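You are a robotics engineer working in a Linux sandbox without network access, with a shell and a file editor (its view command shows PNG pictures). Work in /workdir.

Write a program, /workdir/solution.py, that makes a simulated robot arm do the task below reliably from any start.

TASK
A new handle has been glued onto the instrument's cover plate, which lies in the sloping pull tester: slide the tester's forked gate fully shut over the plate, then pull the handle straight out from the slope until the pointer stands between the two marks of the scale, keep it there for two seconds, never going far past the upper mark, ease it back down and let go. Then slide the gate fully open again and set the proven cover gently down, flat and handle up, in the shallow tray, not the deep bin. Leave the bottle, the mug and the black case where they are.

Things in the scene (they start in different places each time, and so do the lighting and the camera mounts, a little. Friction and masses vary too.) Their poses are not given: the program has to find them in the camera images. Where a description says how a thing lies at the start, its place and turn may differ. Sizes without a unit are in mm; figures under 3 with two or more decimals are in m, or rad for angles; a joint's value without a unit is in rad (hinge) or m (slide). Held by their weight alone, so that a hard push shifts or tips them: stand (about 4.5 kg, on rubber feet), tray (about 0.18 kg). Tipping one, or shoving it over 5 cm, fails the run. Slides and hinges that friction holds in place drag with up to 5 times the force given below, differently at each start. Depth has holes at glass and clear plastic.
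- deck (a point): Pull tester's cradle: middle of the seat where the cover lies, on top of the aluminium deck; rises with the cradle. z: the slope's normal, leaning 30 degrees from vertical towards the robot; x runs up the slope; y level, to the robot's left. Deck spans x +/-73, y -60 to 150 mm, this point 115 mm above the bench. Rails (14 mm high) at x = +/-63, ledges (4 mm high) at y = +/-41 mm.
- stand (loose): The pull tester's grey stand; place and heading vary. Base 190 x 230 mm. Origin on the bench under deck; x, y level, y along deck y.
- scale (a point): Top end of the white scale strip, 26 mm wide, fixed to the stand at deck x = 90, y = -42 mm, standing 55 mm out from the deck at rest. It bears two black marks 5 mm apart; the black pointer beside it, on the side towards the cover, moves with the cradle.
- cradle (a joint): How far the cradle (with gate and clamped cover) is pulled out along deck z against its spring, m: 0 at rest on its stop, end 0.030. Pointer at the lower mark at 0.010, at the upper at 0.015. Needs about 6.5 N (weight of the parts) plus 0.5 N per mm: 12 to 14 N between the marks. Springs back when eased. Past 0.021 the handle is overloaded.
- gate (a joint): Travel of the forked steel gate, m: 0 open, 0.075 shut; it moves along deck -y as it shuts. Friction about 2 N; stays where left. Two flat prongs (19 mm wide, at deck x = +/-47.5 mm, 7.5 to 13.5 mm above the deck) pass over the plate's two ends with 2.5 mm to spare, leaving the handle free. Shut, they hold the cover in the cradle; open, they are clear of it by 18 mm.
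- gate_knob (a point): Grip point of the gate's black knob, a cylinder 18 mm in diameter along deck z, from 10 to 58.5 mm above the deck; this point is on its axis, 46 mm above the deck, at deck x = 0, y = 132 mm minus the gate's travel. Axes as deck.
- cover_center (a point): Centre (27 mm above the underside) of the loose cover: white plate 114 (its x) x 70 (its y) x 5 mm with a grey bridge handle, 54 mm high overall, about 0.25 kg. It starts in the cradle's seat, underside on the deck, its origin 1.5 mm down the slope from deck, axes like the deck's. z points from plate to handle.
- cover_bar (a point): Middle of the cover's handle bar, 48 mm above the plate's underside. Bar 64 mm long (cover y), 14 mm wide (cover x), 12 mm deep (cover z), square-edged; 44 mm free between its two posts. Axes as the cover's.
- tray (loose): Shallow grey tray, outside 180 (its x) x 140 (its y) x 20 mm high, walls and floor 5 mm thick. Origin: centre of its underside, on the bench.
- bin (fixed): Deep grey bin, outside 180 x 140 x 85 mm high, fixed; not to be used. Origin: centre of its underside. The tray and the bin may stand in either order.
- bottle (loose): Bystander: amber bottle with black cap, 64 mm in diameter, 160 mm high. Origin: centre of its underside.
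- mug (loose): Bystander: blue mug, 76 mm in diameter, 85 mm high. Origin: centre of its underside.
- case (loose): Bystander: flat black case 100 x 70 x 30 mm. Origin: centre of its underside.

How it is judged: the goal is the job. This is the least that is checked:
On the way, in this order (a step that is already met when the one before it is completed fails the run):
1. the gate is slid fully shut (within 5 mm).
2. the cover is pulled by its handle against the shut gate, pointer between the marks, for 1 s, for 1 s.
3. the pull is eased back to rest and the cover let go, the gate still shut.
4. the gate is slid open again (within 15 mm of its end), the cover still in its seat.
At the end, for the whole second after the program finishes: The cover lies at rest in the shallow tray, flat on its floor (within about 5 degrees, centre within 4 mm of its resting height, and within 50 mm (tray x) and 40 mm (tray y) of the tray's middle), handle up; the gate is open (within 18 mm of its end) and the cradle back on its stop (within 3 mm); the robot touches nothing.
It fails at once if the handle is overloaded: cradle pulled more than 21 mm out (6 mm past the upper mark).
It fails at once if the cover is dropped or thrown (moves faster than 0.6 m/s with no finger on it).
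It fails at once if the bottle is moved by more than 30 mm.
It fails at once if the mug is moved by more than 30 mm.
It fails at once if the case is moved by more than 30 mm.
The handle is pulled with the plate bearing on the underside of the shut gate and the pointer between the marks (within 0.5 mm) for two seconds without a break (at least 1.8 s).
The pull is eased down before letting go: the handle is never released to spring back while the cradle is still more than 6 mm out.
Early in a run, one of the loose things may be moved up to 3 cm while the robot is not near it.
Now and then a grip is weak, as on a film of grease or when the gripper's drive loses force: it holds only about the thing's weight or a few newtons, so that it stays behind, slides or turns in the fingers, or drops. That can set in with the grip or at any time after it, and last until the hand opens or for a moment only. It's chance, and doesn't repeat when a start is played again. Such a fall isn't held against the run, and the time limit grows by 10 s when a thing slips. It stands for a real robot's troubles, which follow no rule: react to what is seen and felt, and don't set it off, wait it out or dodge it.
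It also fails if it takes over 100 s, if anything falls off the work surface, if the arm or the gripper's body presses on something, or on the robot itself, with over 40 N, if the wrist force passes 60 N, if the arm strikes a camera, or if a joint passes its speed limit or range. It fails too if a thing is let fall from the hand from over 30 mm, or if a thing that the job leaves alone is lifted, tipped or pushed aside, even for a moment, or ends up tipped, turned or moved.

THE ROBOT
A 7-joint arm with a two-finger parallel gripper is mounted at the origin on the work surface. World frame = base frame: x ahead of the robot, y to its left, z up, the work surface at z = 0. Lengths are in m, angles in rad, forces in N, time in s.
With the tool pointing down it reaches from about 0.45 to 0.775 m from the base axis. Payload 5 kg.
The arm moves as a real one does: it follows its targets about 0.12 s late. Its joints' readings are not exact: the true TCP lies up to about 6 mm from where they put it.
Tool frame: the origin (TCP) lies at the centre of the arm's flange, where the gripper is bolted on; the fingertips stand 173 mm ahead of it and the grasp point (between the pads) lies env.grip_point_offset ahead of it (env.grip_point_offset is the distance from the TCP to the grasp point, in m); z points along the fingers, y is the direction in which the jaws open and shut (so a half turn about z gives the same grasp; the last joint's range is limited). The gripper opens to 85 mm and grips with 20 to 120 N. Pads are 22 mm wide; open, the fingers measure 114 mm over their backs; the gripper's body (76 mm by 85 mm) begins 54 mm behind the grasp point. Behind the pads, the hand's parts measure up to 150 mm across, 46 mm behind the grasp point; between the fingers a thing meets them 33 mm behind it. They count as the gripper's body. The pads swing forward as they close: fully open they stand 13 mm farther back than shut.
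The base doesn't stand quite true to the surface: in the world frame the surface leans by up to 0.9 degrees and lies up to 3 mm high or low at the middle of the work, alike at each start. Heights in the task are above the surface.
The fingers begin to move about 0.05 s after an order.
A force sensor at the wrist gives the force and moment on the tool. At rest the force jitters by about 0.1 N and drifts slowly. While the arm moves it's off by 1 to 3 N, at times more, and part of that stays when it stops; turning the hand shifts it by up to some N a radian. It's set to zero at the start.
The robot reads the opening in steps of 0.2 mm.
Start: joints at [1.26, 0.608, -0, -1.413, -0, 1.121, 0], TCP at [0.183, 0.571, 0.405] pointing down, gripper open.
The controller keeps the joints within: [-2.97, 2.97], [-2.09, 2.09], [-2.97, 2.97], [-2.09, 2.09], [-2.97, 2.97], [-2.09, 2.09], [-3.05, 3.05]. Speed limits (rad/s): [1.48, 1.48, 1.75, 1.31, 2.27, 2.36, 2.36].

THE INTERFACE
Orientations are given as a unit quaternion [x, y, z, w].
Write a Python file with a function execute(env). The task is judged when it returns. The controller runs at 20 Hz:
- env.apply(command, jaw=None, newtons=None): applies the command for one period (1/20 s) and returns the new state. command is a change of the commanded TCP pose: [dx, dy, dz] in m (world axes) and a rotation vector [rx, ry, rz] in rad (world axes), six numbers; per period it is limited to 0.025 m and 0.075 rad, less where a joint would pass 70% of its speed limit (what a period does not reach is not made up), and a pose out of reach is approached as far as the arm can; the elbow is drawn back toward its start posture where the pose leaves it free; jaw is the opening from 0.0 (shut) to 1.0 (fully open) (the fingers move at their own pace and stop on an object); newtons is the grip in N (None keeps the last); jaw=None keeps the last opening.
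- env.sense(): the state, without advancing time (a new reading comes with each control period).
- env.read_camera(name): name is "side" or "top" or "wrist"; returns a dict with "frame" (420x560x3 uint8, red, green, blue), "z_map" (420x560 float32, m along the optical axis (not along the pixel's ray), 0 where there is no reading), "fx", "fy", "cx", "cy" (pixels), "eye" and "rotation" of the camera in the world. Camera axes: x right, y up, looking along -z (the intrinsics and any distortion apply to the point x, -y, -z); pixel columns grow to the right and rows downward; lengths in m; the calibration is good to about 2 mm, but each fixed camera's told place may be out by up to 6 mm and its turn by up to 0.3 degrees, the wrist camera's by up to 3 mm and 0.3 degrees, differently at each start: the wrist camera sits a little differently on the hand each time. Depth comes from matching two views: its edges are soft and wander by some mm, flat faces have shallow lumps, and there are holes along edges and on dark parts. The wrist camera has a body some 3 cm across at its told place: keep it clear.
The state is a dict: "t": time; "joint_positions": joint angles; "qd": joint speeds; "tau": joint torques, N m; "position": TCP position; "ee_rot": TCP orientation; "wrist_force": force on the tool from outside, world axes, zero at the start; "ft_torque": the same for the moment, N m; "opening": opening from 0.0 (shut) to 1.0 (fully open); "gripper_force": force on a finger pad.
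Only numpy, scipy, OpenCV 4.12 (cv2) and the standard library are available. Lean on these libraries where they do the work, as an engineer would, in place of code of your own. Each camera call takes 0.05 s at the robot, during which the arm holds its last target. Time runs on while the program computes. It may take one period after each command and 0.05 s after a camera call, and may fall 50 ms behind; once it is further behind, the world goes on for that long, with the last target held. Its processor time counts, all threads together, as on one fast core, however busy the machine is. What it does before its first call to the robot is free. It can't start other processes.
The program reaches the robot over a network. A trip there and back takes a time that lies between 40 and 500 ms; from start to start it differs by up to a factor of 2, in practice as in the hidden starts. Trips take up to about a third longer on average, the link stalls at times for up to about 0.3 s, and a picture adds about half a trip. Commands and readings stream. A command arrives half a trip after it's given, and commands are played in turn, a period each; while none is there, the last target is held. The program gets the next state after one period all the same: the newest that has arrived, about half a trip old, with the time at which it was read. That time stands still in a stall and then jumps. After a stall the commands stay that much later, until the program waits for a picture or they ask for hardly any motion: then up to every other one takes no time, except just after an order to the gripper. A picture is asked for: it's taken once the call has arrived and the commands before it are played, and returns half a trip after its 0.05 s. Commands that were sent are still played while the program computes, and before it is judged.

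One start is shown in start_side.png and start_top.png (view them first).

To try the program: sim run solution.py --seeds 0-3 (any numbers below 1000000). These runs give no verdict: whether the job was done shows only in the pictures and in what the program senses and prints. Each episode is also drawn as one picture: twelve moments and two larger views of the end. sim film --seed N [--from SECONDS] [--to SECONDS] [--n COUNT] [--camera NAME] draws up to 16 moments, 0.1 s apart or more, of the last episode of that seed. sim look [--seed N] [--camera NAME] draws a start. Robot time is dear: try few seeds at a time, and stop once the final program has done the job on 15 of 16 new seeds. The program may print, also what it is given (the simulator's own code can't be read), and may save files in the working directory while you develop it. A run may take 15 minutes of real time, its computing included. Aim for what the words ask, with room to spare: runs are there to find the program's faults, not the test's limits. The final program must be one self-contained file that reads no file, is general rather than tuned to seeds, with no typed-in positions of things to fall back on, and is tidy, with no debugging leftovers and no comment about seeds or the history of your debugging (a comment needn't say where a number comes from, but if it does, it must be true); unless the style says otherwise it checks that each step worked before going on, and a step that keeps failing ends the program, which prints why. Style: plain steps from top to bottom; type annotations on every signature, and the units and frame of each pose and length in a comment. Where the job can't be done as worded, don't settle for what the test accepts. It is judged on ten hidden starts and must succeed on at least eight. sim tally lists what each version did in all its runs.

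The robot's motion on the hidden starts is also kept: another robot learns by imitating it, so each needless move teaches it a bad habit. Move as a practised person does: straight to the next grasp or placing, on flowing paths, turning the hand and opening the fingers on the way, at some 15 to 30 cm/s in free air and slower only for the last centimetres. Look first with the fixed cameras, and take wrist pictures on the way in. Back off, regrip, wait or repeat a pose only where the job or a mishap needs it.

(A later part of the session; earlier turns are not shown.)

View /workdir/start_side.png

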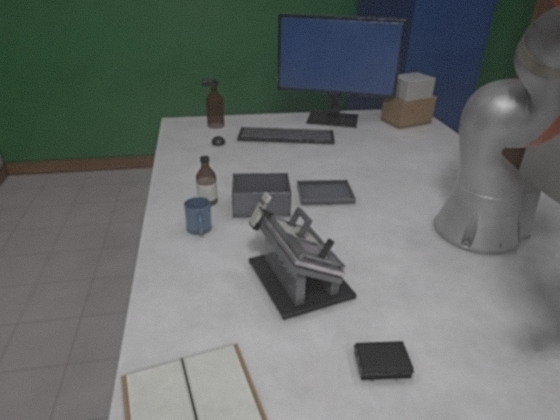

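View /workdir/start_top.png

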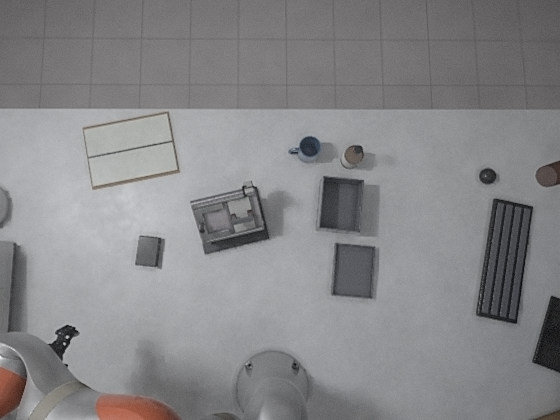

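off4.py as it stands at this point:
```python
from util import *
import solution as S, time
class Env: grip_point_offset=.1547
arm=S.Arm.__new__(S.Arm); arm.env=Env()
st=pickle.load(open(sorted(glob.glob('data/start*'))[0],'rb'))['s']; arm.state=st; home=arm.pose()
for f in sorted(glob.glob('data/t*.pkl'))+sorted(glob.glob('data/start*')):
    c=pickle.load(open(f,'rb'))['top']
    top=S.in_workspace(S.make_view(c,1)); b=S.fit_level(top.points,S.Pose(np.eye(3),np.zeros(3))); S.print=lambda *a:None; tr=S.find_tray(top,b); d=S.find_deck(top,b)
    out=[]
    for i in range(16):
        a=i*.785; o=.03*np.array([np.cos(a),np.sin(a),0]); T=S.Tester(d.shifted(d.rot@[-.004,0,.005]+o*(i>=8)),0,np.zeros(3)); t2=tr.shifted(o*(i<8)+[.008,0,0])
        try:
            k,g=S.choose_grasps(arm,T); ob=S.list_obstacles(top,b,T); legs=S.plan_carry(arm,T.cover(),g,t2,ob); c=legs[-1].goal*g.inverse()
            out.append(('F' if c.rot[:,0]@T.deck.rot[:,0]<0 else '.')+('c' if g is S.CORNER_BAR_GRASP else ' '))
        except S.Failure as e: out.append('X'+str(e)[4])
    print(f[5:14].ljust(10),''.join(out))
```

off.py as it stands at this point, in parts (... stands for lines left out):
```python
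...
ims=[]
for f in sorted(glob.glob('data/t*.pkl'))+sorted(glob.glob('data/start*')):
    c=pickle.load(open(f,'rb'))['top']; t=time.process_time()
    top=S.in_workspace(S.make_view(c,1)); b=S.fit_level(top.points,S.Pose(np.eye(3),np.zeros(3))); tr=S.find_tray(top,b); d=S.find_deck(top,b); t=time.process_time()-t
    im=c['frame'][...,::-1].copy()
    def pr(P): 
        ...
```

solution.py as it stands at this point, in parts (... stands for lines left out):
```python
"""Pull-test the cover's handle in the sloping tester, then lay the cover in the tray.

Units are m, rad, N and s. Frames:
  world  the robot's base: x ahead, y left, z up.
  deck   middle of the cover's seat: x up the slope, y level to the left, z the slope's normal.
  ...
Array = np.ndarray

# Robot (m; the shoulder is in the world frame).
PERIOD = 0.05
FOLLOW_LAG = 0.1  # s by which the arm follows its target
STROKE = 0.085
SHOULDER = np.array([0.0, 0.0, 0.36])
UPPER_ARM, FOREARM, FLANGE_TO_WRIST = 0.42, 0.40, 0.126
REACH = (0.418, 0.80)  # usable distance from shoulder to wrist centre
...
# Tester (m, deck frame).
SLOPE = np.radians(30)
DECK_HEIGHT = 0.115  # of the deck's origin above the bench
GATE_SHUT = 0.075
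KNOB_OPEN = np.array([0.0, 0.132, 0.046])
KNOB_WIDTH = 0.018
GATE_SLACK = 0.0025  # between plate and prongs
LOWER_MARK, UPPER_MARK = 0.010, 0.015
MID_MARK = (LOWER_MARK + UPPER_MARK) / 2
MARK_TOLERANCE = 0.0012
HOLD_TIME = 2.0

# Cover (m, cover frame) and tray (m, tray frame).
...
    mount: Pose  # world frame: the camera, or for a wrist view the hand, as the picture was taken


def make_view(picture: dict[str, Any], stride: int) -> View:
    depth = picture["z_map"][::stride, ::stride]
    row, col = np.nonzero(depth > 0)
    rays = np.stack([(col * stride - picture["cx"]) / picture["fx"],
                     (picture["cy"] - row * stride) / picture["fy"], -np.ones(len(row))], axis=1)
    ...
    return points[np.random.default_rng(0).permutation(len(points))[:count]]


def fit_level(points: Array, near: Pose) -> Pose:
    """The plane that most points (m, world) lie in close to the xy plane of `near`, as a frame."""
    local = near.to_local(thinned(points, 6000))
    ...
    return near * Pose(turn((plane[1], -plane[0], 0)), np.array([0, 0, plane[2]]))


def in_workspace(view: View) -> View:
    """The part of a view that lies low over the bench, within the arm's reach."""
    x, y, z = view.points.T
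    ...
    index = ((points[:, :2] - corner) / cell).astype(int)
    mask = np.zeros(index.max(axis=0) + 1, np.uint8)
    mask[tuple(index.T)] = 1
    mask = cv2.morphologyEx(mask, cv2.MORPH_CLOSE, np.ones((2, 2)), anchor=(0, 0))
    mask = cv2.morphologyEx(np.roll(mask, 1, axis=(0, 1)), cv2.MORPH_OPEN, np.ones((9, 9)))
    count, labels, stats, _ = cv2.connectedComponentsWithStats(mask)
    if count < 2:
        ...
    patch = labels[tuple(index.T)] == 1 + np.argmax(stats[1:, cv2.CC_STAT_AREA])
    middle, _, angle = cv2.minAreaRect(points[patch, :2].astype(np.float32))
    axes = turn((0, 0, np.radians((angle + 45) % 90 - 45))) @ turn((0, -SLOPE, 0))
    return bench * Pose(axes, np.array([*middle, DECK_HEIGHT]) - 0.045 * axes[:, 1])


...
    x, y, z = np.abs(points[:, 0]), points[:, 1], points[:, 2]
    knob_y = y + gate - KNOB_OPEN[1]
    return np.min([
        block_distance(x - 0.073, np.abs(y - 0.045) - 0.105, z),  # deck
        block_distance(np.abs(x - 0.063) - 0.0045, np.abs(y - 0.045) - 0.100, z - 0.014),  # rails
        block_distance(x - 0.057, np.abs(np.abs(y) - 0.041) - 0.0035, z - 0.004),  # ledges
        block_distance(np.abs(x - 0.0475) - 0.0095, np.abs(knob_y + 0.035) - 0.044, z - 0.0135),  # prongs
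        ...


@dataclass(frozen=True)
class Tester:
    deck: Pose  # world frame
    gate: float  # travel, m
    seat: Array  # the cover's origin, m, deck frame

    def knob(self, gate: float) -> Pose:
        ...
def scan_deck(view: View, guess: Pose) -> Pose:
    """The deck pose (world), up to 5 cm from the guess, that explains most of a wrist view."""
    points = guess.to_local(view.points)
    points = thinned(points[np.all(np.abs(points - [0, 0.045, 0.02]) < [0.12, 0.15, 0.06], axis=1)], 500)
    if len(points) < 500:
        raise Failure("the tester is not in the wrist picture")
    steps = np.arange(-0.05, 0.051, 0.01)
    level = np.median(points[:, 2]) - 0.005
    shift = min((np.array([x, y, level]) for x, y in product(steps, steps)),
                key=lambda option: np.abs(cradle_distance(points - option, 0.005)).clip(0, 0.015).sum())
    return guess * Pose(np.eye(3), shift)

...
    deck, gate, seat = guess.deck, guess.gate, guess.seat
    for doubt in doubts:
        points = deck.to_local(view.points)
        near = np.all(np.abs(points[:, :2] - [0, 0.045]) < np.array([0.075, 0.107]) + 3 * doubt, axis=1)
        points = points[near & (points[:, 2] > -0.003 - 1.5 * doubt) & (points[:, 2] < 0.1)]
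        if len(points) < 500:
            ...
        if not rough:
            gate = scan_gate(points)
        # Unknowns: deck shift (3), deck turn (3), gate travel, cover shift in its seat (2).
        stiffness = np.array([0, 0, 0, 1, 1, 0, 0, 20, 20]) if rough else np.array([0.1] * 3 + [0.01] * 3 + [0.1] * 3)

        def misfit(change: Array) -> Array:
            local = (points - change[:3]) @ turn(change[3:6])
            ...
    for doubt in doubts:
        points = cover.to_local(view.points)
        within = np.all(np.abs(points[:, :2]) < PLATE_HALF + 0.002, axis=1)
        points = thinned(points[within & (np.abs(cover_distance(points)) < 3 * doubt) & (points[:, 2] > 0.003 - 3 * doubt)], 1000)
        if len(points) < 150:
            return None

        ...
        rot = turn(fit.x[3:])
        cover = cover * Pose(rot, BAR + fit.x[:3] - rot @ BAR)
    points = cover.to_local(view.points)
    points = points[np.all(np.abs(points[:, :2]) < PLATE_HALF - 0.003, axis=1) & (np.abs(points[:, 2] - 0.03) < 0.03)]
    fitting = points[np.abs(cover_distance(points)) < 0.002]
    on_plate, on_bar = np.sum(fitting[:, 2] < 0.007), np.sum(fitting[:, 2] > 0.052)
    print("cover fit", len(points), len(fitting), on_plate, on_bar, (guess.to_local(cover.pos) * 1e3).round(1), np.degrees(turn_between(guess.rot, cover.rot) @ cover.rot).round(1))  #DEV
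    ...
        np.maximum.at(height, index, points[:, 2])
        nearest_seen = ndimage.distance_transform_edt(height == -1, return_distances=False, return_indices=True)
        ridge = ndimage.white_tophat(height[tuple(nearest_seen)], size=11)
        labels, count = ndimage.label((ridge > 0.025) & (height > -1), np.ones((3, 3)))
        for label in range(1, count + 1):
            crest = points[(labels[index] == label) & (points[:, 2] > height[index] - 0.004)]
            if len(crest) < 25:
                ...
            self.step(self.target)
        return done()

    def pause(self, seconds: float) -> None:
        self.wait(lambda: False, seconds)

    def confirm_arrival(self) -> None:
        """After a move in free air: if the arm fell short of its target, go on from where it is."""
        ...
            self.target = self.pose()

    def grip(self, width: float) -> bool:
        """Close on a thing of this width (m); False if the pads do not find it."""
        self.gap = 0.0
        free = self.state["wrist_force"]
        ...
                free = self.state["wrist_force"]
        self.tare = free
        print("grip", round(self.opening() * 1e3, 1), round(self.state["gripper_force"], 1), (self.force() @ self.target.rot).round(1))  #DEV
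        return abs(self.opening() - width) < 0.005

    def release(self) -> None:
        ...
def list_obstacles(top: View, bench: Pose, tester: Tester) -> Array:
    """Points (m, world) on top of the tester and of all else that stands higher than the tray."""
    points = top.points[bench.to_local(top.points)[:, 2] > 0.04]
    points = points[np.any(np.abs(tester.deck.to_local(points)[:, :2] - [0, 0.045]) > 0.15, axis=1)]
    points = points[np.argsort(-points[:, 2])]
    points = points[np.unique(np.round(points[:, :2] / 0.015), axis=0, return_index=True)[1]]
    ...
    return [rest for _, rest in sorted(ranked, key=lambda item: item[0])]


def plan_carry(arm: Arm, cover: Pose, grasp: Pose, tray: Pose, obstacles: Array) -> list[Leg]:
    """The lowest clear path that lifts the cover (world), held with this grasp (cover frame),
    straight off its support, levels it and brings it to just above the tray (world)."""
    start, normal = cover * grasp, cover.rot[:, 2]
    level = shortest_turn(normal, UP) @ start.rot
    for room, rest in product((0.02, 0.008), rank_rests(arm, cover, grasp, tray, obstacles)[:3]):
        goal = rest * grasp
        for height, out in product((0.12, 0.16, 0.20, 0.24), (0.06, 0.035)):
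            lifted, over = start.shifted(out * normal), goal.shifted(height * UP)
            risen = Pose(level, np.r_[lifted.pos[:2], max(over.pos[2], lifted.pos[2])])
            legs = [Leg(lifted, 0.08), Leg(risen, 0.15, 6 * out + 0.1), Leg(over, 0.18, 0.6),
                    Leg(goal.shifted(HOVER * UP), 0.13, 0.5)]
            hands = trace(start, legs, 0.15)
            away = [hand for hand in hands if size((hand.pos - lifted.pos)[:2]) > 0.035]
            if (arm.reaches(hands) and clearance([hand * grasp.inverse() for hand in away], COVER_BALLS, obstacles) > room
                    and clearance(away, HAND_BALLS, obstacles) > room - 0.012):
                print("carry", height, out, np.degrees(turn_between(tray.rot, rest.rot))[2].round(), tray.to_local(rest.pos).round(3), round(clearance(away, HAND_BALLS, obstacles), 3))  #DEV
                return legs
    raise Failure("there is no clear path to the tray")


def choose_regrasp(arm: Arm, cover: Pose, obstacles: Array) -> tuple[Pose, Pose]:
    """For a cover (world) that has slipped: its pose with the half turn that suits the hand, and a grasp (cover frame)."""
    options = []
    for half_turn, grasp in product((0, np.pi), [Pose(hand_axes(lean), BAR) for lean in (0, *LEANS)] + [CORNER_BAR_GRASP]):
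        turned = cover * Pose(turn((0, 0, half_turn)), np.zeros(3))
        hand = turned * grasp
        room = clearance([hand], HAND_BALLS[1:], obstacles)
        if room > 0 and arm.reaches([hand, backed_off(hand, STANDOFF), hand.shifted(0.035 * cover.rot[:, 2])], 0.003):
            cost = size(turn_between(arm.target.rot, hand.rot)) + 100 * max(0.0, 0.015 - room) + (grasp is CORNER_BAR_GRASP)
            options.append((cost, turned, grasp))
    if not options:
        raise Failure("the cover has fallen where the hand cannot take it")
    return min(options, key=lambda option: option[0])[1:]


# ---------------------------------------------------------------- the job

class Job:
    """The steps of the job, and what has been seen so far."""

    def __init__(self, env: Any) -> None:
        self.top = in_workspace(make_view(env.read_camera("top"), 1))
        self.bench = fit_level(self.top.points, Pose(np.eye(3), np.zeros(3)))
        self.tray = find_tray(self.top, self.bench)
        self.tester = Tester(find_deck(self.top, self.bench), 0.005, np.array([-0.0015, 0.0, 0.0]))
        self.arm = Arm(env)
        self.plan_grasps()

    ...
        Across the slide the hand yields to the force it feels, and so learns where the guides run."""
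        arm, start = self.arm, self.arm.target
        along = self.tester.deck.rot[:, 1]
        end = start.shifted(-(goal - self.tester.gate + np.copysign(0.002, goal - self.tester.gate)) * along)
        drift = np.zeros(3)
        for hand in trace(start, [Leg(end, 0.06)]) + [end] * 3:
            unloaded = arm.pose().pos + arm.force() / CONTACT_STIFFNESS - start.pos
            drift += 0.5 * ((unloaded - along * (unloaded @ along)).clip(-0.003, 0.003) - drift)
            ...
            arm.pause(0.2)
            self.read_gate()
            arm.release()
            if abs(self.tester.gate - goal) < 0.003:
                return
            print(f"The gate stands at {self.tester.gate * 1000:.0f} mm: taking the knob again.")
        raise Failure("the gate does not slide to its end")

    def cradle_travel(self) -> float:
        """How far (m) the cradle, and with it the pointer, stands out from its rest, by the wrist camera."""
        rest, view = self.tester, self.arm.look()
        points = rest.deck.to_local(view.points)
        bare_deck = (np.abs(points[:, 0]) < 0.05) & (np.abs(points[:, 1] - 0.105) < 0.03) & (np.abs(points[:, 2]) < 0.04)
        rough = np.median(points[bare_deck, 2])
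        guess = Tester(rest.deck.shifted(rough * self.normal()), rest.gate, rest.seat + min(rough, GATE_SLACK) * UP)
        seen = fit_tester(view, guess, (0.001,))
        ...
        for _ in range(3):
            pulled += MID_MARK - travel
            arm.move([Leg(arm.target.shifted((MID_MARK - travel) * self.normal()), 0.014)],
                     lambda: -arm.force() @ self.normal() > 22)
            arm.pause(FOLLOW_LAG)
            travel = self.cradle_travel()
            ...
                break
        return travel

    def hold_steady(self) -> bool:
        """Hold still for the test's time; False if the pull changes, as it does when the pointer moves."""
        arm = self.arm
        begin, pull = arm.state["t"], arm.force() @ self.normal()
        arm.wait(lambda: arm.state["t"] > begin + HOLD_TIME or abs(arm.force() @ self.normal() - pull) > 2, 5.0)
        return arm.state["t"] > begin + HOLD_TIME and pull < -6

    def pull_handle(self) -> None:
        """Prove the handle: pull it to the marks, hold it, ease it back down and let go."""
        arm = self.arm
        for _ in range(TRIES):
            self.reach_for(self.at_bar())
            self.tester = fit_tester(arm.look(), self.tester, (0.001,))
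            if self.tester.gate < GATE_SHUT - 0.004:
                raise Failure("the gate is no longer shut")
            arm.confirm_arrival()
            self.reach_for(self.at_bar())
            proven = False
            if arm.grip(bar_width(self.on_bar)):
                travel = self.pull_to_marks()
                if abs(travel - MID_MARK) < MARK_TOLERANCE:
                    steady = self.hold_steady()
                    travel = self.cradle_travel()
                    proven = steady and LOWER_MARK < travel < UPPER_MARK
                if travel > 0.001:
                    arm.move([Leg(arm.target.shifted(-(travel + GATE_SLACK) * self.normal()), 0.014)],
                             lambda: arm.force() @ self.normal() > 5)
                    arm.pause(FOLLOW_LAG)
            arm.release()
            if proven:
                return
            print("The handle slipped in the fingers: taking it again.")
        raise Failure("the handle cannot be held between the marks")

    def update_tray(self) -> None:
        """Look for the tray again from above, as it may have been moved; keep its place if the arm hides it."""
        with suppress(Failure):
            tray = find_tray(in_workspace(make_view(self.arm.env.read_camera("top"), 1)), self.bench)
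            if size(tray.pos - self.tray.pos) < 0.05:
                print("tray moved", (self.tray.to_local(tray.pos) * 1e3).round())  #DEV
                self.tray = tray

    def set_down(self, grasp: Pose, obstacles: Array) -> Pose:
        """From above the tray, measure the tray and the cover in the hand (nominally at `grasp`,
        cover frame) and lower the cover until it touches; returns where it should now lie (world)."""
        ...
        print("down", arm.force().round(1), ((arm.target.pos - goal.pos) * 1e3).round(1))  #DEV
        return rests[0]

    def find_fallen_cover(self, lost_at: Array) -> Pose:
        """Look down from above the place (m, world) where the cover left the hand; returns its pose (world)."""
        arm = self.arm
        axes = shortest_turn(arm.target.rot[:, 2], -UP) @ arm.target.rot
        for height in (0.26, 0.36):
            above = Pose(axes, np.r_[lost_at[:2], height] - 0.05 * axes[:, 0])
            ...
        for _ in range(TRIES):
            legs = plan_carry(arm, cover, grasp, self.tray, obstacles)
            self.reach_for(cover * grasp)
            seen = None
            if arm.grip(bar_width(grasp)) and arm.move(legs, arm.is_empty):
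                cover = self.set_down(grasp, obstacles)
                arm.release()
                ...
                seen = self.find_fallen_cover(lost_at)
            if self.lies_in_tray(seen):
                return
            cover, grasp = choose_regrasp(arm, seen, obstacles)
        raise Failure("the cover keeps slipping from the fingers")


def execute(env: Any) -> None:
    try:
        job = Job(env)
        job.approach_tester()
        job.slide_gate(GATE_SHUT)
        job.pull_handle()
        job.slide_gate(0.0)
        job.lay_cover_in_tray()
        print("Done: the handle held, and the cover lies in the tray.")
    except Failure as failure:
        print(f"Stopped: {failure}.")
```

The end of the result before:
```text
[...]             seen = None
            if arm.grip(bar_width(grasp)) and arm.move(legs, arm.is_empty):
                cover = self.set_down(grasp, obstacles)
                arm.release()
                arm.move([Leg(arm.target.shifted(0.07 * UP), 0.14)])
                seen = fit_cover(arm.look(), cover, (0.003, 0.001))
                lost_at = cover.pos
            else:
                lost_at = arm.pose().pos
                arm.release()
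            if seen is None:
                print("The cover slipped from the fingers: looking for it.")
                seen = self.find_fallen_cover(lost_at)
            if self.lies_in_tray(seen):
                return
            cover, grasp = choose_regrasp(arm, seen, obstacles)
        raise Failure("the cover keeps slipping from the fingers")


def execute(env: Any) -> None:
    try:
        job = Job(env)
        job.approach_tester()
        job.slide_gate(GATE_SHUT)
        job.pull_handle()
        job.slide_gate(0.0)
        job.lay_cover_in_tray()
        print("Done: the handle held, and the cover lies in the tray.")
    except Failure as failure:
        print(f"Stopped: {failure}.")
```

```bash
cd /workdir; python3 - <<'E'
s=open('solution.py').read()
s=''.join(l for l in s.splitlines(True) if '#DEV' not in l)
def rep(a,b):
    global s
    assert s.count(a)==1,a
    s=s.replace(a,b)
a=s.index("def fit_level"); b=s.index("def in_workspace")
s=s[:a]+'''def fit_bench(view: View) -> Pose:
    """The bench's surface, as a frame (world) above the world's origin: the plane that holds most of the view."""
    points = thinned(view.points, 6000)
    basis = np.c_[points[:, :2], np.ones(len(points))]
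    plane = np.array([0.0, 0.0, np.median(points[:, 2])])
    for band in (0.012, 0.006, 0.004):
        close = np.abs(basis @ plane - points[:, 2]) < band
        plane = np.linalg.lstsq(basis[close], points[close, 2], rcond=None)[0]
    return Pose(turn((plane[1], -plane[0], 0)), plane[2] * UP)


'''+s[b:]
rep("fit_level(self.top.points, Pose(np.eye(3), np.zeros(3)))","fit_bench(self.top)")
rep('''np.ones((2, 2)), anchor=(0, 0))
    mask = cv2.morphologyEx(np.roll(mask, 1, axis=(0, 1)), cv2''','''np.ones((3, 3)))
    mask = cv2.morphologyEx(mask, cv2''')
rep("np.array([*middle, DECK_HEIGHT]) - 0.045 * axes[:, 1]","np.array([*middle, DECK_HEIGHT]) - DECK_MIDDLE_Y * axes[:, 1]")
rep("np.abs(y - 0.045) - 0.105","np.abs(y - DECK_MIDDLE_Y) - 0.105")
rep("np.abs(y - 0.045) - 0.100","np.abs(y - DECK_MIDDLE_Y) - 0.1")
rep("points - [0, 0.045, 0.02]","points - [0, DECK_MIDDLE_Y, 0.02]")
rep("points[:, :2] - [0, 0.045]","points[:, :2] - [0, DECK_MIDDLE_Y]")
rep("[:, :2] - [0, 0.045]) > 0.15","[:, :2] - [0, DECK_MIDDLE_Y]) > 0.15")
rep("GATE_SHUT = 0.075\n","DECK_MIDDLE_Y = 0.045\nSEAT = np.array([-0.0015, 0.0, 0.0])  # the cover's origin when it lies against the lower rail\nGATE_OPEN, GATE_SHUT = 0.0, 0.075\nGATE_TOLERANCE = 0.003\n")
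rep("0.005, np.array([-0.0015, 0.0, 0.0]))\n        self.arm","GATE_OPEN, SEAT)\n        self.arm")
rep("cradle_distance(points - option, 0.005)","cradle_distance(points - option, GATE_OPEN)")
s=s.replace("knob(0.0)","knob(GATE_OPEN)").replace("slide_gate(0.0)","slide_gate(GATE_OPEN)")
rep("PERIOD = 0.05\n","PERIOD = 0.05  # s\n")
rep("HOLD_TIME = 2.0\n","HOLD_TIME = 2.0  # s\n")
rep("STROKE = 0.085\n","STROKE = 0.085  # of the jaws\n")
rep("Units are m, rad, N and s. Frames:","Units are m, rad, N and s unless a comment says otherwise. Frames:")
rep("stride: int) -> View:\n","stride: int) -> View:\n    \"\"\"Every `stride`-th pixel of a picture as a point (m, world).\"\"\"\n")
rep("class Tester:\n","class Tester:\n    \"\"\"Where the pull tester stands, and its gate and the cover on it.\"\"\"\n\n")
rep('''"""Close on a thing of this width (m); False if the pads do not find it."""''','''"""Close on a thing of this width (m); False if the pads do not find it or do not press on it."""''')
rep("return abs(self.opening() - width) < 0.005","return abs(self.opening() - width) < 0.005 and self.state[\"gripper_force\"] > 0.6 * GRIP")
rep('''    def pause(self, seconds: float) -> None:
''','''    def pause(self, seconds: float) -> None:
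        """Hold still for this long."""
''')
rep('''        stiffness = np.array([0, 0, 0, 1, 1, 0, 0, 20, 20]) if rough else np.array([0.1] * 3 + [0.01] * 3 + [0.1] * 3)
''','''        # A rough pass keeps the deck's tilt and the cover's place; a fine one lets all of them go.
        stiffness = np.array([0, 0, 0, 1, 1, 0, 0, 20, 20]) if rough else np.repeat([0.1, 0.01, 0.1], 3)
''')
rep('''        points = thinned(points[within & (np.abs(cover_distance(points)) < 3 * doubt) & (points[:, 2] > 0.003 - 3 * doubt)], 1000)
''','''        near = (np.abs(cover_distance(points)) < 3 * doubt) & (points[:, 2] > 0.003 - 3 * doubt)
        points = thinned(points[within & near], 1000)
''')
rep('''    points = points[np.all(np.abs(points[:, :2]) < PLATE_HALF - 0.003, axis=1) & (np.abs(points[:, 2] - 0.03) < 0.03)]
''','''    points = points[np.all(np.abs(points - 0.03 * UP) < [*(PLATE_HALF - 0.003), 0.03], axis=1)]
''')
a=s.index("def plan_carry"); b=s.index("# ---------------------------------------------------------------- the job")
s=s[:a]+'''def plan_carry(arm: Arm, cover: Pose, grasp: Pose, tray: Pose, obstacles: Array) -> list[Leg]:
    """The lowest clear path that lifts the cover (world), held with this grasp (cover frame),
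    straight off its support, levels it and brings it to just above the tray (world)."""
    start, normal = cover * grasp, cover.rot[:, 2]
    level = shortest_turn(normal, UP) @ start.rot
    rests = rank_rests(arm, cover, grasp, tray, obstacles)[:3]
    rooms = (0.02, 0.008)  # m around the cover; the hand's balls are generous and need less
    heights = (0.12, 0.16, 0.20, 0.24)  # m above the tray
    lifts = ((0.06, 0.46), (0.035, 0.31))  # m along the normal, and s by which the levelling overlaps it
    for room, rest, height, (lift, overlap) in product(rooms, rests, heights, lifts):
        goal, lifted = rest * grasp, start.shifted(lift * normal)
        over = goal.shifted(height * UP)
        risen = Pose(level, np.r_[lifted.pos[:2], max(over.pos[2], lifted.pos[2])])
        legs = [Leg(lifted, 0.08), Leg(risen, 0.15, overlap), Leg(over, 0.18, 0.6),
                Leg(goal.shifted(HOVER * UP), 0.13, 0.5)]
        hands = trace(start, legs, 0.15)
        away = [hand for hand in hands if size((hand.pos - lifted.pos)[:2]) > 0.035]
        covers = [hand * grasp.inverse() for hand in away]
        if (arm.reaches(hands) and clearance(covers, COVER_BALLS, obstacles) > room
                and clearance(away, HAND_BALLS, obstacles) > room - 0.012):
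            return legs
    raise Failure("there is no clear path to the tray")


def choose_regrasp(arm: Arm, cover: Pose, obstacles: Array) -> tuple[Pose, Pose]:
    """For a cover (world) that has slipped: its pose (world) with the half turn that suits the hand,
    and a grasp (cover frame)."""
    grasps = [Pose(hand_axes(lean), BAR) for lean in (0, *LEANS)] + [CORNER_BAR_GRASP]
    options = []
    for half_turn, grasp in product((0, np.pi), grasps):
        turned = cover * Pose(turn(half_turn * UP), np.zeros(3))
        hand = turned * grasp
        room = clearance([hand], HAND_BALLS[1:], obstacles)
        if room > 0 and arm.reaches([hand, backed_off(hand, STANDOFF), hand.shifted(0.035 * cover.rot[:, 2])], 0.003):
            swing = size(turn_between(arm.target.rot, hand.rot))
            options.append((swing + 100 * max(0.0, 0.015 - room) + (grasp is CORNER_BAR_GRASP), turned, grasp))
    if not options:
        raise Failure("the cover has fallen where the hand cannot take it")
    return min(options, key=lambda option: option[0])[1:]


'''+s[b:]
rep('''        self.top = in_workspace(make_view(env.read_camera("top"), 1))
''','''        """Find the bench, the tray and the tester (all in the world frame) from above."""
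        self.top = in_workspace(make_view(env.read_camera("top"), 1))
''')
rep('''        end = start.shifted(-(goal - self.tester.gate + np.copysign(0.002, goal - self.tester.gate)) * along)
        drift = np.zeros(3)
''','''        travel = goal - self.tester.gate
        end = start.shifted(-(travel + np.copysign(0.002, travel)) * along)  # the fingers give by about 2 mm
        drift = np.zeros(3)  # m, world axes
''')
rep('''            if abs(self.tester.gate - goal) < 0.003:
                return
''','''            if abs(self.tester.gate - goal) < GATE_TOLERANCE:
                print(f"The gate is at its end, {self.tester.gate * 1000:.1f} mm.")
                return
''')
rep('''        bare_deck = (np.abs(points[:, 0]) < 0.05) & (np.abs(points[:, 1] - 0.105) < 0.03) & (np.abs(points[:, 2]) < 0.04)
''','''        bare_deck = np.all(np.abs(points - [0, 0.105, 0]) < [0.05, 0.03, 0.04], axis=1)  # behind the shut gate
''')
a=s.index("    def hold_steady"); b=s.index("    def update_tray")
s=s[:a]+'''    def hold_steady(self) -> bool:
        """Hold still for the test's time; False if the pull fails or changes, as it does when the pointer moves."""
        arm = self.arm
        end, pull = arm.state["t"] + HOLD_TIME, self.pull()
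        arm.wait(lambda: arm.state["t"] > end or abs(self.pull() - pull) > 2, 5.0)
        return arm.state["t"] > end and pull > PRELOAD

    def ease_down(self, travel: float) -> None:
        """Lower the cradle from this travel (m) to its stop, and the cover into its seat."""
        arm = self.arm
        arm.move([Leg(arm.target.shifted(-(travel + GATE_SLACK) * self.normal()), 0.014)], lambda: self.pull() < -5)
        arm.pause(FOLLOW_LAG)
        if not arm.wait(lambda: self.pull() < PRELOAD, 1.0) and self.cradle_travel() > 0.003:
            raise Failure("the cradle does not go back to its stop")

    def pull_handle(self) -> None:
        """Prove the handle: pull it to the marks, hold it, ease it back down and let go."""
        arm = self.arm
        for _ in range(TRIES):
            self.reach_for(self.at_bar())
            self.tester = fit_tester(arm.look(), self.tester, (0.001,))
            if self.tester.gate < GATE_SHUT - GATE_TOLERANCE - 0.001:
                raise Failure("the gate is no longer shut")
            arm.confirm_arrival()
            self.reach_for(self.at_bar())
            travel = self.pull_to_marks() if arm.grip(bar_width(self.on_bar)) else 0.0
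            proven = False
            if abs(travel - MID_MARK) < MARK_TOLERANCE:
                steady = self.hold_steady()
                travel = self.cradle_travel()
                proven = steady and LOWER_MARK < travel < UPPER_MARK
            if travel > 0.001:
                self.ease_down(travel)
            arm.release()
            if proven:
                print(f"The handle held for {HOLD_TIME:.0f} s with the pointer at {travel * 1000:.1f} mm.")
                return
            print("The handle slipped in the fingers: taking it again.")
        raise Failure("the handle cannot be held between the marks")

'''+s[b:]
rep("lambda: -arm.force() @ self.normal() > 22","lambda: self.pull() > 22")
rep('''    def cradle_travel''','''    def pull(self) -> float:
        """The force (N) with which the hand pulls out from the slope."""
        return float(-self.arm.force() @ self.normal())

    def cradle_travel''')
rep("HOLD_TIME = 2.0","PRELOAD = 6.5  # N, to lift the cradle off its stop\nHOLD_TIME = 2.0")
a=s.index("    def set_down"); b=s.index("    def find_fallen_cover")
s=s[:a]+'''    def lower_until_touch(self, goal: Pose, doubt: float) -> None:
        """Lower the hand to a pose (world) whose height is known within `doubt` (m), creeping over the last of it."""
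        arm = self.arm
        arm.tare = arm.state["wrist_force"]
        legs = [Leg(goal.shifted((doubt + 0.003) * UP), 0.07), Leg(goal.shifted(doubt * UP), 0.007, 0.2)]
        if arm.move(legs, lambda: arm.force()[2] > 8 or arm.is_empty()):
            creep = 0.0012 + doubt / 10  # m/s
            for _ in range(round((2 * doubt + 0.002) / creep / PERIOD)):
                arm.step(arm.target.shifted(-creep * PERIOD * UP))
                if arm.force()[2] > 3 or arm.is_empty():
                    return

    def set_down(self, grasp: Pose, obstacles: Array) -> Pose | None:
        """From above the tray, measure the tray and the cover in the hand (taken at `grasp`, cover frame),
        set the cover down, let go and rise. Returns the cover's pose (world) if it is then seen there."""
        arm = self.arm
        view = arm.look()
        if arm.is_empty():
            return None
        self.tray = fit_tray(view, self.tray)
        if arm.opening() < BAR_WIDTH:  # a bar taken across its corners may have turned flat to the pads
            grasp = Pose(shortest_turn(grasp.rot[:, 1], np.array([1.0, 0, 0])) @ grasp.rot, grasp.pos)
        expected = view.mount * grasp.inverse()
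        seen = fit_cover(view, expected, (0.006, 0.002, 0.001))
        cover, doubt = (expected, 0.02) if seen is None else (seen, 0.0005)  # doubt: m, of the plate's height
        grasp = cover.inverse() * view.mount
        arm.confirm_arrival()
        rests = rank_rests(arm, cover, grasp, self.tray, obstacles)
        rest = next((rest for rest in rests if rest.rot[:, 0] @ cover.rot[:, 0] > 0), None)
        if rest is None:
            raise Failure("the tray is out of the arm's reach")
        self.lower_until_touch(rest * grasp, doubt)
        arm.release()
        arm.move([Leg(arm.target.shifted(0.07 * UP), 0.14)])
        return fit_cover(arm.look(), rest, (0.003, 0.001))

'''+s[b:]
rep('''    def find_fallen_cover(self, lost_at: Array) -> Pose:
        """Look down from above the place (m, world) where the cover left the hand; returns its pose (world)."""
        arm = self.arm
''','''    def find_fallen_cover(self) -> Pose:
        """Look down from above the place where the cover left the hand; returns its pose (world)."""
        arm = self.arm
        lost_at = arm.pose().pos  # m, world frame
        arm.release()
''')
a=s.index("            seen = None\n"); b=s.index("            cover, grasp = choose_regrasp")
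s=s[:a]+'''            if not arm.grip(bar_width(grasp)):
                print("The grip on the handle is not firm: taking it again.")
                arm.release()
                continue
            seen = self.set_down(grasp, obstacles) if arm.move(legs, arm.is_empty) else None
            if seen is None:
                print("The cover slipped from the fingers: looking for it.")
                seen = self.find_fallen_cover()
            if self.lies_in_tray(seen):
                print(f"The cover lies flat in the tray, {size(self.tray.to_local(seen.pos)[:2]) * 1000:.0f} mm "
                      "from its middle.")
                return
'''+s[b:]
rep('''        print("Done: the handle held, and the cover lies in the tray.")
''','''        print("Done.")
''')
rep("def execute(env: Any) -> None:\n","def execute(env: Any) -> None:\n    \"\"\"Do the job, or print why it had to stop.\"\"\"\n")
open('solution.py','w').write(s)
E
awk 'length>120{print FILENAME":"NR": "length}' solution.py; sed -i 's/S.fit_level(top.points,S.Pose(np.eye(3),np.zeros(3)))/S.fit_bench(top)/' off*.py; OPENBLAS_NUM_THREADS=1 python3 off.py | tr '|' '\n' | awk '{print $1,$(NF-3),$(NF-2),$(NF-1),$NF}' | head -30;  OPENBLAS_NUM_THREADS=1 python3 off4.py | grep -E 'X|F'; sed -n 320,560p solution.py
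```

```bash
cd /workdir; sim run solution.py --seeds 100-103
```

```text
t11.pkl    . . . F F . . . . . . . . . F F 
t25.pkl    .c.c.c.c.c.c.c.c.c.c.c.cXtXt.c.c
start_179  .c.c.c.c.c.c.c.cF F .c.c.c.c.c.c
        near = np.all(np.abs(points[:, :2] - [0, DECK_MIDDLE_Y]) < np.array([0.075, 0.107]) + 3 * doubt, axis=1)
        points = points[near & (points[:, 2] > -0.003 - 1.5 * doubt) & (points[:, 2] < 0.1)]
        if len(points) < 500:
            raise Failure("the tester is not in the wrist picture")
        rough = doubt > 0.002
        points = thinned(points, 900 if rough else 2500)
        if not rough:
            gate = scan_gate(points)
        # Unknowns: deck shift (3), deck turn (3), gate travel, cover shift in its seat (2).
        # A rough pass keeps the deck's tilt and the cover's place; a fine one lets all of them go.
        stiffness = np.array([0, 0, 0, 1, 1, 0, 0, 20, 20]) if rough else np.repeat([0.1, 0.01, 0.1], 3)

        def misfit(change: Array) -> Array:
            local = (points - change[:3]) @ turn(change[3:6])
            distance = np.minimum(cradle_distance(local, gate + change[6]),
                                  cover_distance(local - seat - [*change[7:], 0]))
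            return np.r_[distance, np.repeat(stiffness * change, 10)]

        fit = least_squares(misfit, np.zeros(9), loss="cauchy", f_scale=doubt / 2,
                            x_scale=[1, 1, 1, 10, 10, 10, 1, 1, 1], ftol=1e-3, max_nfev=15)
        deck = deck * Pose(turn(fit.x[3:6]), fit.x[:3])
        gate, seat = gate + fit.x[6], seat + [*fit.x[7:], 0]
    share = np.mean(np.abs(fit.fun[:len(points)]) < 0.0015)
    if share < 0.7:
        raise Failure("the wrist picture does not match the tester")
    return Tester(deck, float(np.clip(gate, 0, GATE_SHUT)), seat)


def fit_cover(view: View, guess: Pose, doubts: tuple[float, ...]) -> Pose | None:
    """Cover pose (world) fitted to a wrist view in passes of smaller error (m); None if it is not there."""
    cover = guess
    for doubt in doubts:
        points = cover.to_local(view.points)
        within = np.all(np.abs(points[:, :2]) < PLATE_HALF + 0.002, axis=1)
        near = (np.abs(cover_distance(points)) < 3 * doubt) & (points[:, 2] > 0.003 - 3 * doubt)
        points = thinned(points[within & near], 1000)
        if len(points) < 150:
            return None

        def misfit(change: Array) -> Array:
            distance = cover_distance((points - BAR - change[:3]) @ turn(change[3:]) + BAR)
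            return np.r_[distance, 0.3 * change[:3], 0.02 * change[3:]]

        fit = least_squares(misfit, np.zeros(6), loss="cauchy", f_scale=doubt / 2,
                            x_scale=[1, 1, 1, 20, 20, 20], ftol=1e-3, max_nfev=15)
        rot = turn(fit.x[3:])
        cover = cover * Pose(rot, BAR + fit.x[:3] - rot @ BAR)
    points = cover.to_local(view.points)
    points = points[np.all(np.abs(points - 0.03 * UP) < [*(PLATE_HALF - 0.003), 0.03], axis=1)]
    fitting = points[np.abs(cover_distance(points)) < 0.002]
    on_plate, on_bar = np.sum(fitting[:, 2] < 0.007), np.sum(fitting[:, 2] > 0.052)
    matches = len(fitting) > 0.75 * len(points) and on_plate > 0.4 * len(points) and on_bar > 0.04 * len(points)
    return cover if matches else None


def fit_tray(view: View, guess: Pose) -> Pose:
    """Tray pose (world) fitted to a wrist view, up to 4 cm from the guess."""
    points = guess.to_local(view.points)
    outside = (np.abs(points[:, :2]) - TRAY_HALF).max(axis=1)
    around = (outside > 0.05) & (outside < 0.15) & (np.abs(points[:, 2]) < 0.02)
    if around.sum() < 200:
        raise Failure("the bench around the tray is not to be seen")
    level = np.median(points[around, 2])
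    tray = guess * Pose(np.eye(3), level * UP)
    sample = thinned(view.points[(outside < 0.06) & (np.abs(points[:, 2] - level - 0.008) < 0.015)], 2000)
    for span, doubt in ((0.036, 0.004), (0.012, 0.001)):
        points, steps = tray.to_local(sample), np.linspace(-span, span, 9)
        shift = min((np.array([x, y, 0]) for x, y in product(steps, steps)),
                    key=lambda option: np.abs(tray_distance(points[:1200] - option)).clip(0, 0.005).sum())
        change = least_squares(lambda change: tray_distance((points - change[:3]) @ turn(change[3:])),
                               np.r_[shift, 0, 0, 0], loss="cauchy", f_scale=doubt / 2,
                               x_scale=[1, 1, 1, 10, 10, 10], ftol=1e-3, max_nfev=15).x
        tray = tray * Pose(turn(change[3:]), change[:3])
    points = tray.to_local(sample)
    fitting = np.abs(tray_distance(points)) < 0.0015
    if fitting.mean() < 0.7 or np.sum(fitting & (points[:, 2] > 0.016)) < 10:
        raise Failure("the wrist picture does not match the tray")
    return tray


def search_cover(view: View, normals: list[Array]) -> Pose | None:
    """Pose (world) of a cover lying handle up anywhere in a wrist view, on a face with about one of
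    these normals (world axes): its bar is a short narrow ridge high above its surroundings."""
    cell = 0.004
    for normal in normals:
        frame = Pose(shortest_turn(UP, normal), view.mount.pos)
        points = frame.to_local(view.points)
        points = points[np.all(np.abs(points) < [0.35, 0.35, 0.6], axis=1)]
        index = tuple(((points[:, :2] + 0.35) / cell).astype(int).T)
        height = np.full((176, 176), -1.0)
        np.maximum.at(height, index, points[:, 2])
        nearest_seen = ndimage.distance_transform_edt(height == -1, return_distances=False, return_indices=True)
        ridge = ndimage.white_tophat(height[tuple(nearest_seen)], size=11)
        labels, count = ndimage.label((ridge > 0.025) & (height > -1), np.ones((3, 3)))
        for label in range(1, count + 1):
            crest = points[(labels[index] == label) & (points[:, 2] > height[index] - 0.004)]
            if len(crest) < 25:
                continue
            crest = crest[crest[:, 2] > np.percentile(crest[:, 2], 80) - 0.02]
            middle = np.median(crest, axis=0)
            along = np.linalg.svd(crest[:, :2] - middle[:2], full_matrices=False)[2][0]
            along *= np.copysign(1, along @ (frame.rot.T @ view.mount.rot)[:2, 0])
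            reach = (crest - middle)[:, :2] @ along
            if 0.035 < np.ptp(reach) < 0.09:
                # The fingers may hide the far end of the bar, so measure from the camera's end.
                middle[:2] += (reach.max() - BAR_LENGTH / 2) * along
                axes = turn((0, 0, np.arctan2(-along[0], along[1])))
                cover = fit_cover(view, frame * Pose(axes, middle - 0.054 * UP), (0.006, 0.003, 0.001))
                if cover is not None:
                    return cover
    return None


# ---------------------------------------------------------------- moving

@dataclass(frozen=True)
class Leg:
    """One stroke of a path."""

    goal: Pose  # hand, world frame
    speed: float  # mean, m/s
    overlap: float = 0.0  # s by which it starts before the previous stroke ends


def heading(hand: Pose) -> float:
    """Angle (rad) from straight away from the base to the camera's side of a hand (world).
    The last joint follows it, so it cannot pass a half turn."""
    return float(np.angle(complex(*hand.rot[:2, 0]) / complex(*hand.pos[:2])))


def trace(start: Pose, legs: list[Leg], period: float = PERIOD) -> list[Pose]:
    """Hand poses (world), one per period (s): bell-shaped strokes, added up where they overlap."""
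    strokes, begin, end, previous = [], 0.0, 0.0, start
    for leg in legs:
        shift, swing = leg.goal.pos - previous.pos, turn_between(previous.rot, leg.goal.rot)
        if abs(heading(leg.goal) - heading(previous) - swing[2]) > np.pi:
            swing *= 1 - 2 * np.pi / size(swing)  # the other way round
        duration = max(size(shift) / leg.speed, size(swing) / 0.55, np.sqrt(size(shift) / 0.25), 0.1)
        begin = max(end - leg.overlap, end - duration, begin)
        strokes.append((begin, duration, shift, swing))
        end, previous = begin + duration, leg.goal
    poses = []
    for t in np.arange(1, np.ceil(end / period) + 1) * period:
        rot, pos = start.rot, start.pos
        for begin, duration, shift, swing in strokes:
            share = (1 - np.cos(np.pi * np.clip((t - begin) / duration, 0, 1))) / 2
            rot, pos = turn(share * swing) @ rot, pos + share * shift
        poses.append(Pose(rot, pos))
    return poses


def backed_off(hand: Pose, distance: float) -> Pose:
    """A hand pose (world) drawn back along its fingers by this distance (m)."""
    return hand.shifted(-distance * hand.rot[:, 2])


class Arm:
    """Streams hand poses to the robot and reads its senses."""

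    def __init__(self, env: Any) -> None:
        self.env = env
        self.state = env.sense()
        self.target = self.pose()  # last commanded hand pose, world frame
        self.gap = STROKE  # last commanded opening, m
        self.tare = np.zeros(3)  # force reading that counts as zero, N, world axes
        view = make_view(env.read_camera("wrist"), 1)
        self.hand_in_camera = view.mount.inverse() * self.target
        self.camera_error = pad_offset(self.target.to_local(view.points))  # m, hand frame

    def pose(self) -> Pose:
        """Last measured hand pose (world)."""
        rot = Rotation.from_quat(self.state["ee_rot"]).as_matrix()
        return Pose(rot, self.state["position"] + self.env.grip_point_offset * rot[:, 2])

    def force(self) -> Array:
        """Force on the hand (N, world axes)."""
        return self.state["wrist_force"] - self.tare

    def opening(self) -> float:
        """Measured gap between the pads (m)."""
        return self.state["opening"] * STROKE

    def is_empty(self) -> bool:
        """Whether the pads have closed past the width of knob and bar."""
        return self.opening() < 0.009

    def stretch(self, hand: Pose) -> float:
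        """Distance (m) from shoulder to wrist centre at this hand pose (world)."""
        return size(backed_off(hand, self.env.grip_point_offset + FLANGE_TO_WRIST).pos - SHOULDER)

    def reaches(self, hands: list[Pose], margin: float = 0.0) -> bool:
        """Whether all these hand poses (world) are in reach, with a margin (m)."""
        return all(REACH[0] + margin < self.stretch(hand) < REACH[1] - margin and abs(heading(hand)) < MAX_HEADING
                   for hand in hands)

    def paced(self, legs: list[Leg]) -> list[Pose]:
        """The hand poses (world) of a path, slowed if the elbow or the wrist would have to hurry."""
        hands = [self.target] + trace(self.target, legs)
        stretch = np.array([self.stretch(hand) for hand in hands])
        elbow = np.arccos(np.clip((stretch ** 2 - UPPER_ARM ** 2 - FOREARM ** 2) / (2 * UPPER_ARM * FOREARM), -1, 1))
        swing = max(size(turn_between(a.rot, b.rot)) for a, b in zip(hands, hands[1:]))
        haste = max(np.abs(np.diff(elbow)).max() / ELBOW_RATE, swing / TURN_RATE) / PERIOD
        return trace(self.target, legs, PERIOD / haste) if haste > 1 else hands[1:]

    def step(self, hand: Pose) -> None:
        """Command this hand pose (world) for one period."""
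        shift = hand.pos - self.target.pos - self.env.grip_point_offset * (hand.rot - self.target.rot)[:, 2]
        self.state = self.env.apply(np.r_[shift, turn_between(self.target.rot, hand.rot)],
                                    jaw=self.gap / STROKE, newtons=GRIP)
        self.target = hand

    def move(self, legs: list[Leg], stop: Callable[[], bool] = lambda: False) -> bool:
        """Follow a path; False if it was broken off, with a short run-out, because `stop` came true."""
        hands = self.paced(legs)
        for index, hand in enumerate(hands):
            self.step(hand)
            if stop():
                if size(hands[max(index - 1, 0)].pos - hand.pos) > 0.003:
                    ahead = hands[min(index + 2, len(hands) - 1)]
                    for share in (0.4, 0.7, 0.9, 1.0):
                        self.step(Pose(turn(share * turn_between(hand.rot, ahead.rot)) @ hand.rot,
                                       hand.pos + share * (ahead.pos - hand.pos)))
                return False
        return True

    def wait(self, done: Callable[[], bool], limit: float) -> bool:
        """Hold still until `done` comes true; False if it does not within the limit (s)."""
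        for _ in range(round(limit / PERIOD)):
            if done():
                return True
            self.step(self.target)
        return done()

    def pause(self, seconds: float) -> None:
        """Hold still for this long."""
        self.wait(lambda: False, seconds)

    def confirm_arrival(self) -> None:
        """After a move in free air: if the arm fell short of its target, go on from where it is."""
        self.state = self.env.sense()
        if not self.wait(lambda: size(self.pose().pos - self.target.pos) < 0.0015
Traceback (most recent call last):
  File "/workdir/off.py", line 10, in <module>
    cv2.polylines(im,[pr(tr.to_parent(np.array([[1,1,1],[1,-1,1],[-1,-1,1],[-1,1,1]])*[.09,.07,.02]))],True,(0,0,255))
                      ~~^^^^^^^^^^^^^^^^^^^^^^^^^^^^^^^^^^^^^^^^^^^^^^^^^^^^^^^^^^^^^^^^^^^^^^^^^^^^^
  File "/workdir/off.py", line 9, in pr
    C=top.camera.to_local(P); return np.c_[c['cx']+c['fx']*C[:,0]/-C[:,2],c['cy']-c['fy']*C[:,1]/-C[:,2]].round().astype('i4')
      ^^^^^^^^^^
AttributeError: 'View' object has no attribute 'camera'
```

```text
seed 100: ran (25.62 s, 0.05 s of it while the program computed)
  peaks (forces smoothed over 0.04 s; joint_speed as a share of its limit): {'wrist_N': 12.39, 'joint_speed': 0.5}
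  printed:
    The gate is at its end, 75.0 mm.
    The handle held for 2 s with the pointer at 12.2 mm.
    The gate is at its end, 0.0 mm.
    The cover lies flat in the tray, 1 mm from its middle.
    Done.
seed 101: ran (25.72 s, 0.12 s of it while the program computed)
  peaks (forces smoothed over 0.04 s; joint_speed as a share of its limit): {'wrist_N': 13.03, 'joint_speed': 0.48}
  printed:
    The gate is at its end, 75.0 mm.
    The handle held for 2 s with the pointer at 12.2 mm.
    The gate is at its end, 0.0 mm.
    The cover lies flat in the tray, 0 mm from its middle.
    Done.
seed 102: ran (27.17 s, 0.05 s of it while the program computed)
  peaks (forces smoothed over 0.04 s; joint_speed as a share of its limit): {'wrist_N': 15.63, 'joint_speed': 0.56}
  printed:
    The gate is at its end, 74.9 mm.
    The handle held for 2 s with the pointer at 12.0 mm.
    The gate is at its end, 0.2 mm.
    The cover lies flat in the tray, 1 mm from its middle.
    Done.
seed 103: ran (24.33 s, 0.06 s of it while the program computed)
  peaks (forces smoothed over 0.04 s; joint_speed as a share of its limit): {'wrist_N': 13.79, 'joint_speed': 0.49}
  printed:
    The gate is at its end, 74.1 mm.
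    The handle held for 2 s with the pointer at 12.2 mm.
    The gate is at its end, 0.2 mm.
    The cover lies flat in the tray, 1 mm from its middle.
    Done.
seed 100 drawn, picture: /workdir/pics/film_51_100.png
seed 101 drawn, picture: /workdir/pics/film_51_101.png
seed 102 drawn, picture: /workdir/pics/film_51_102.png
seed 103 drawn, picture: /workdir/pics/film_51_103.png
4 run
```

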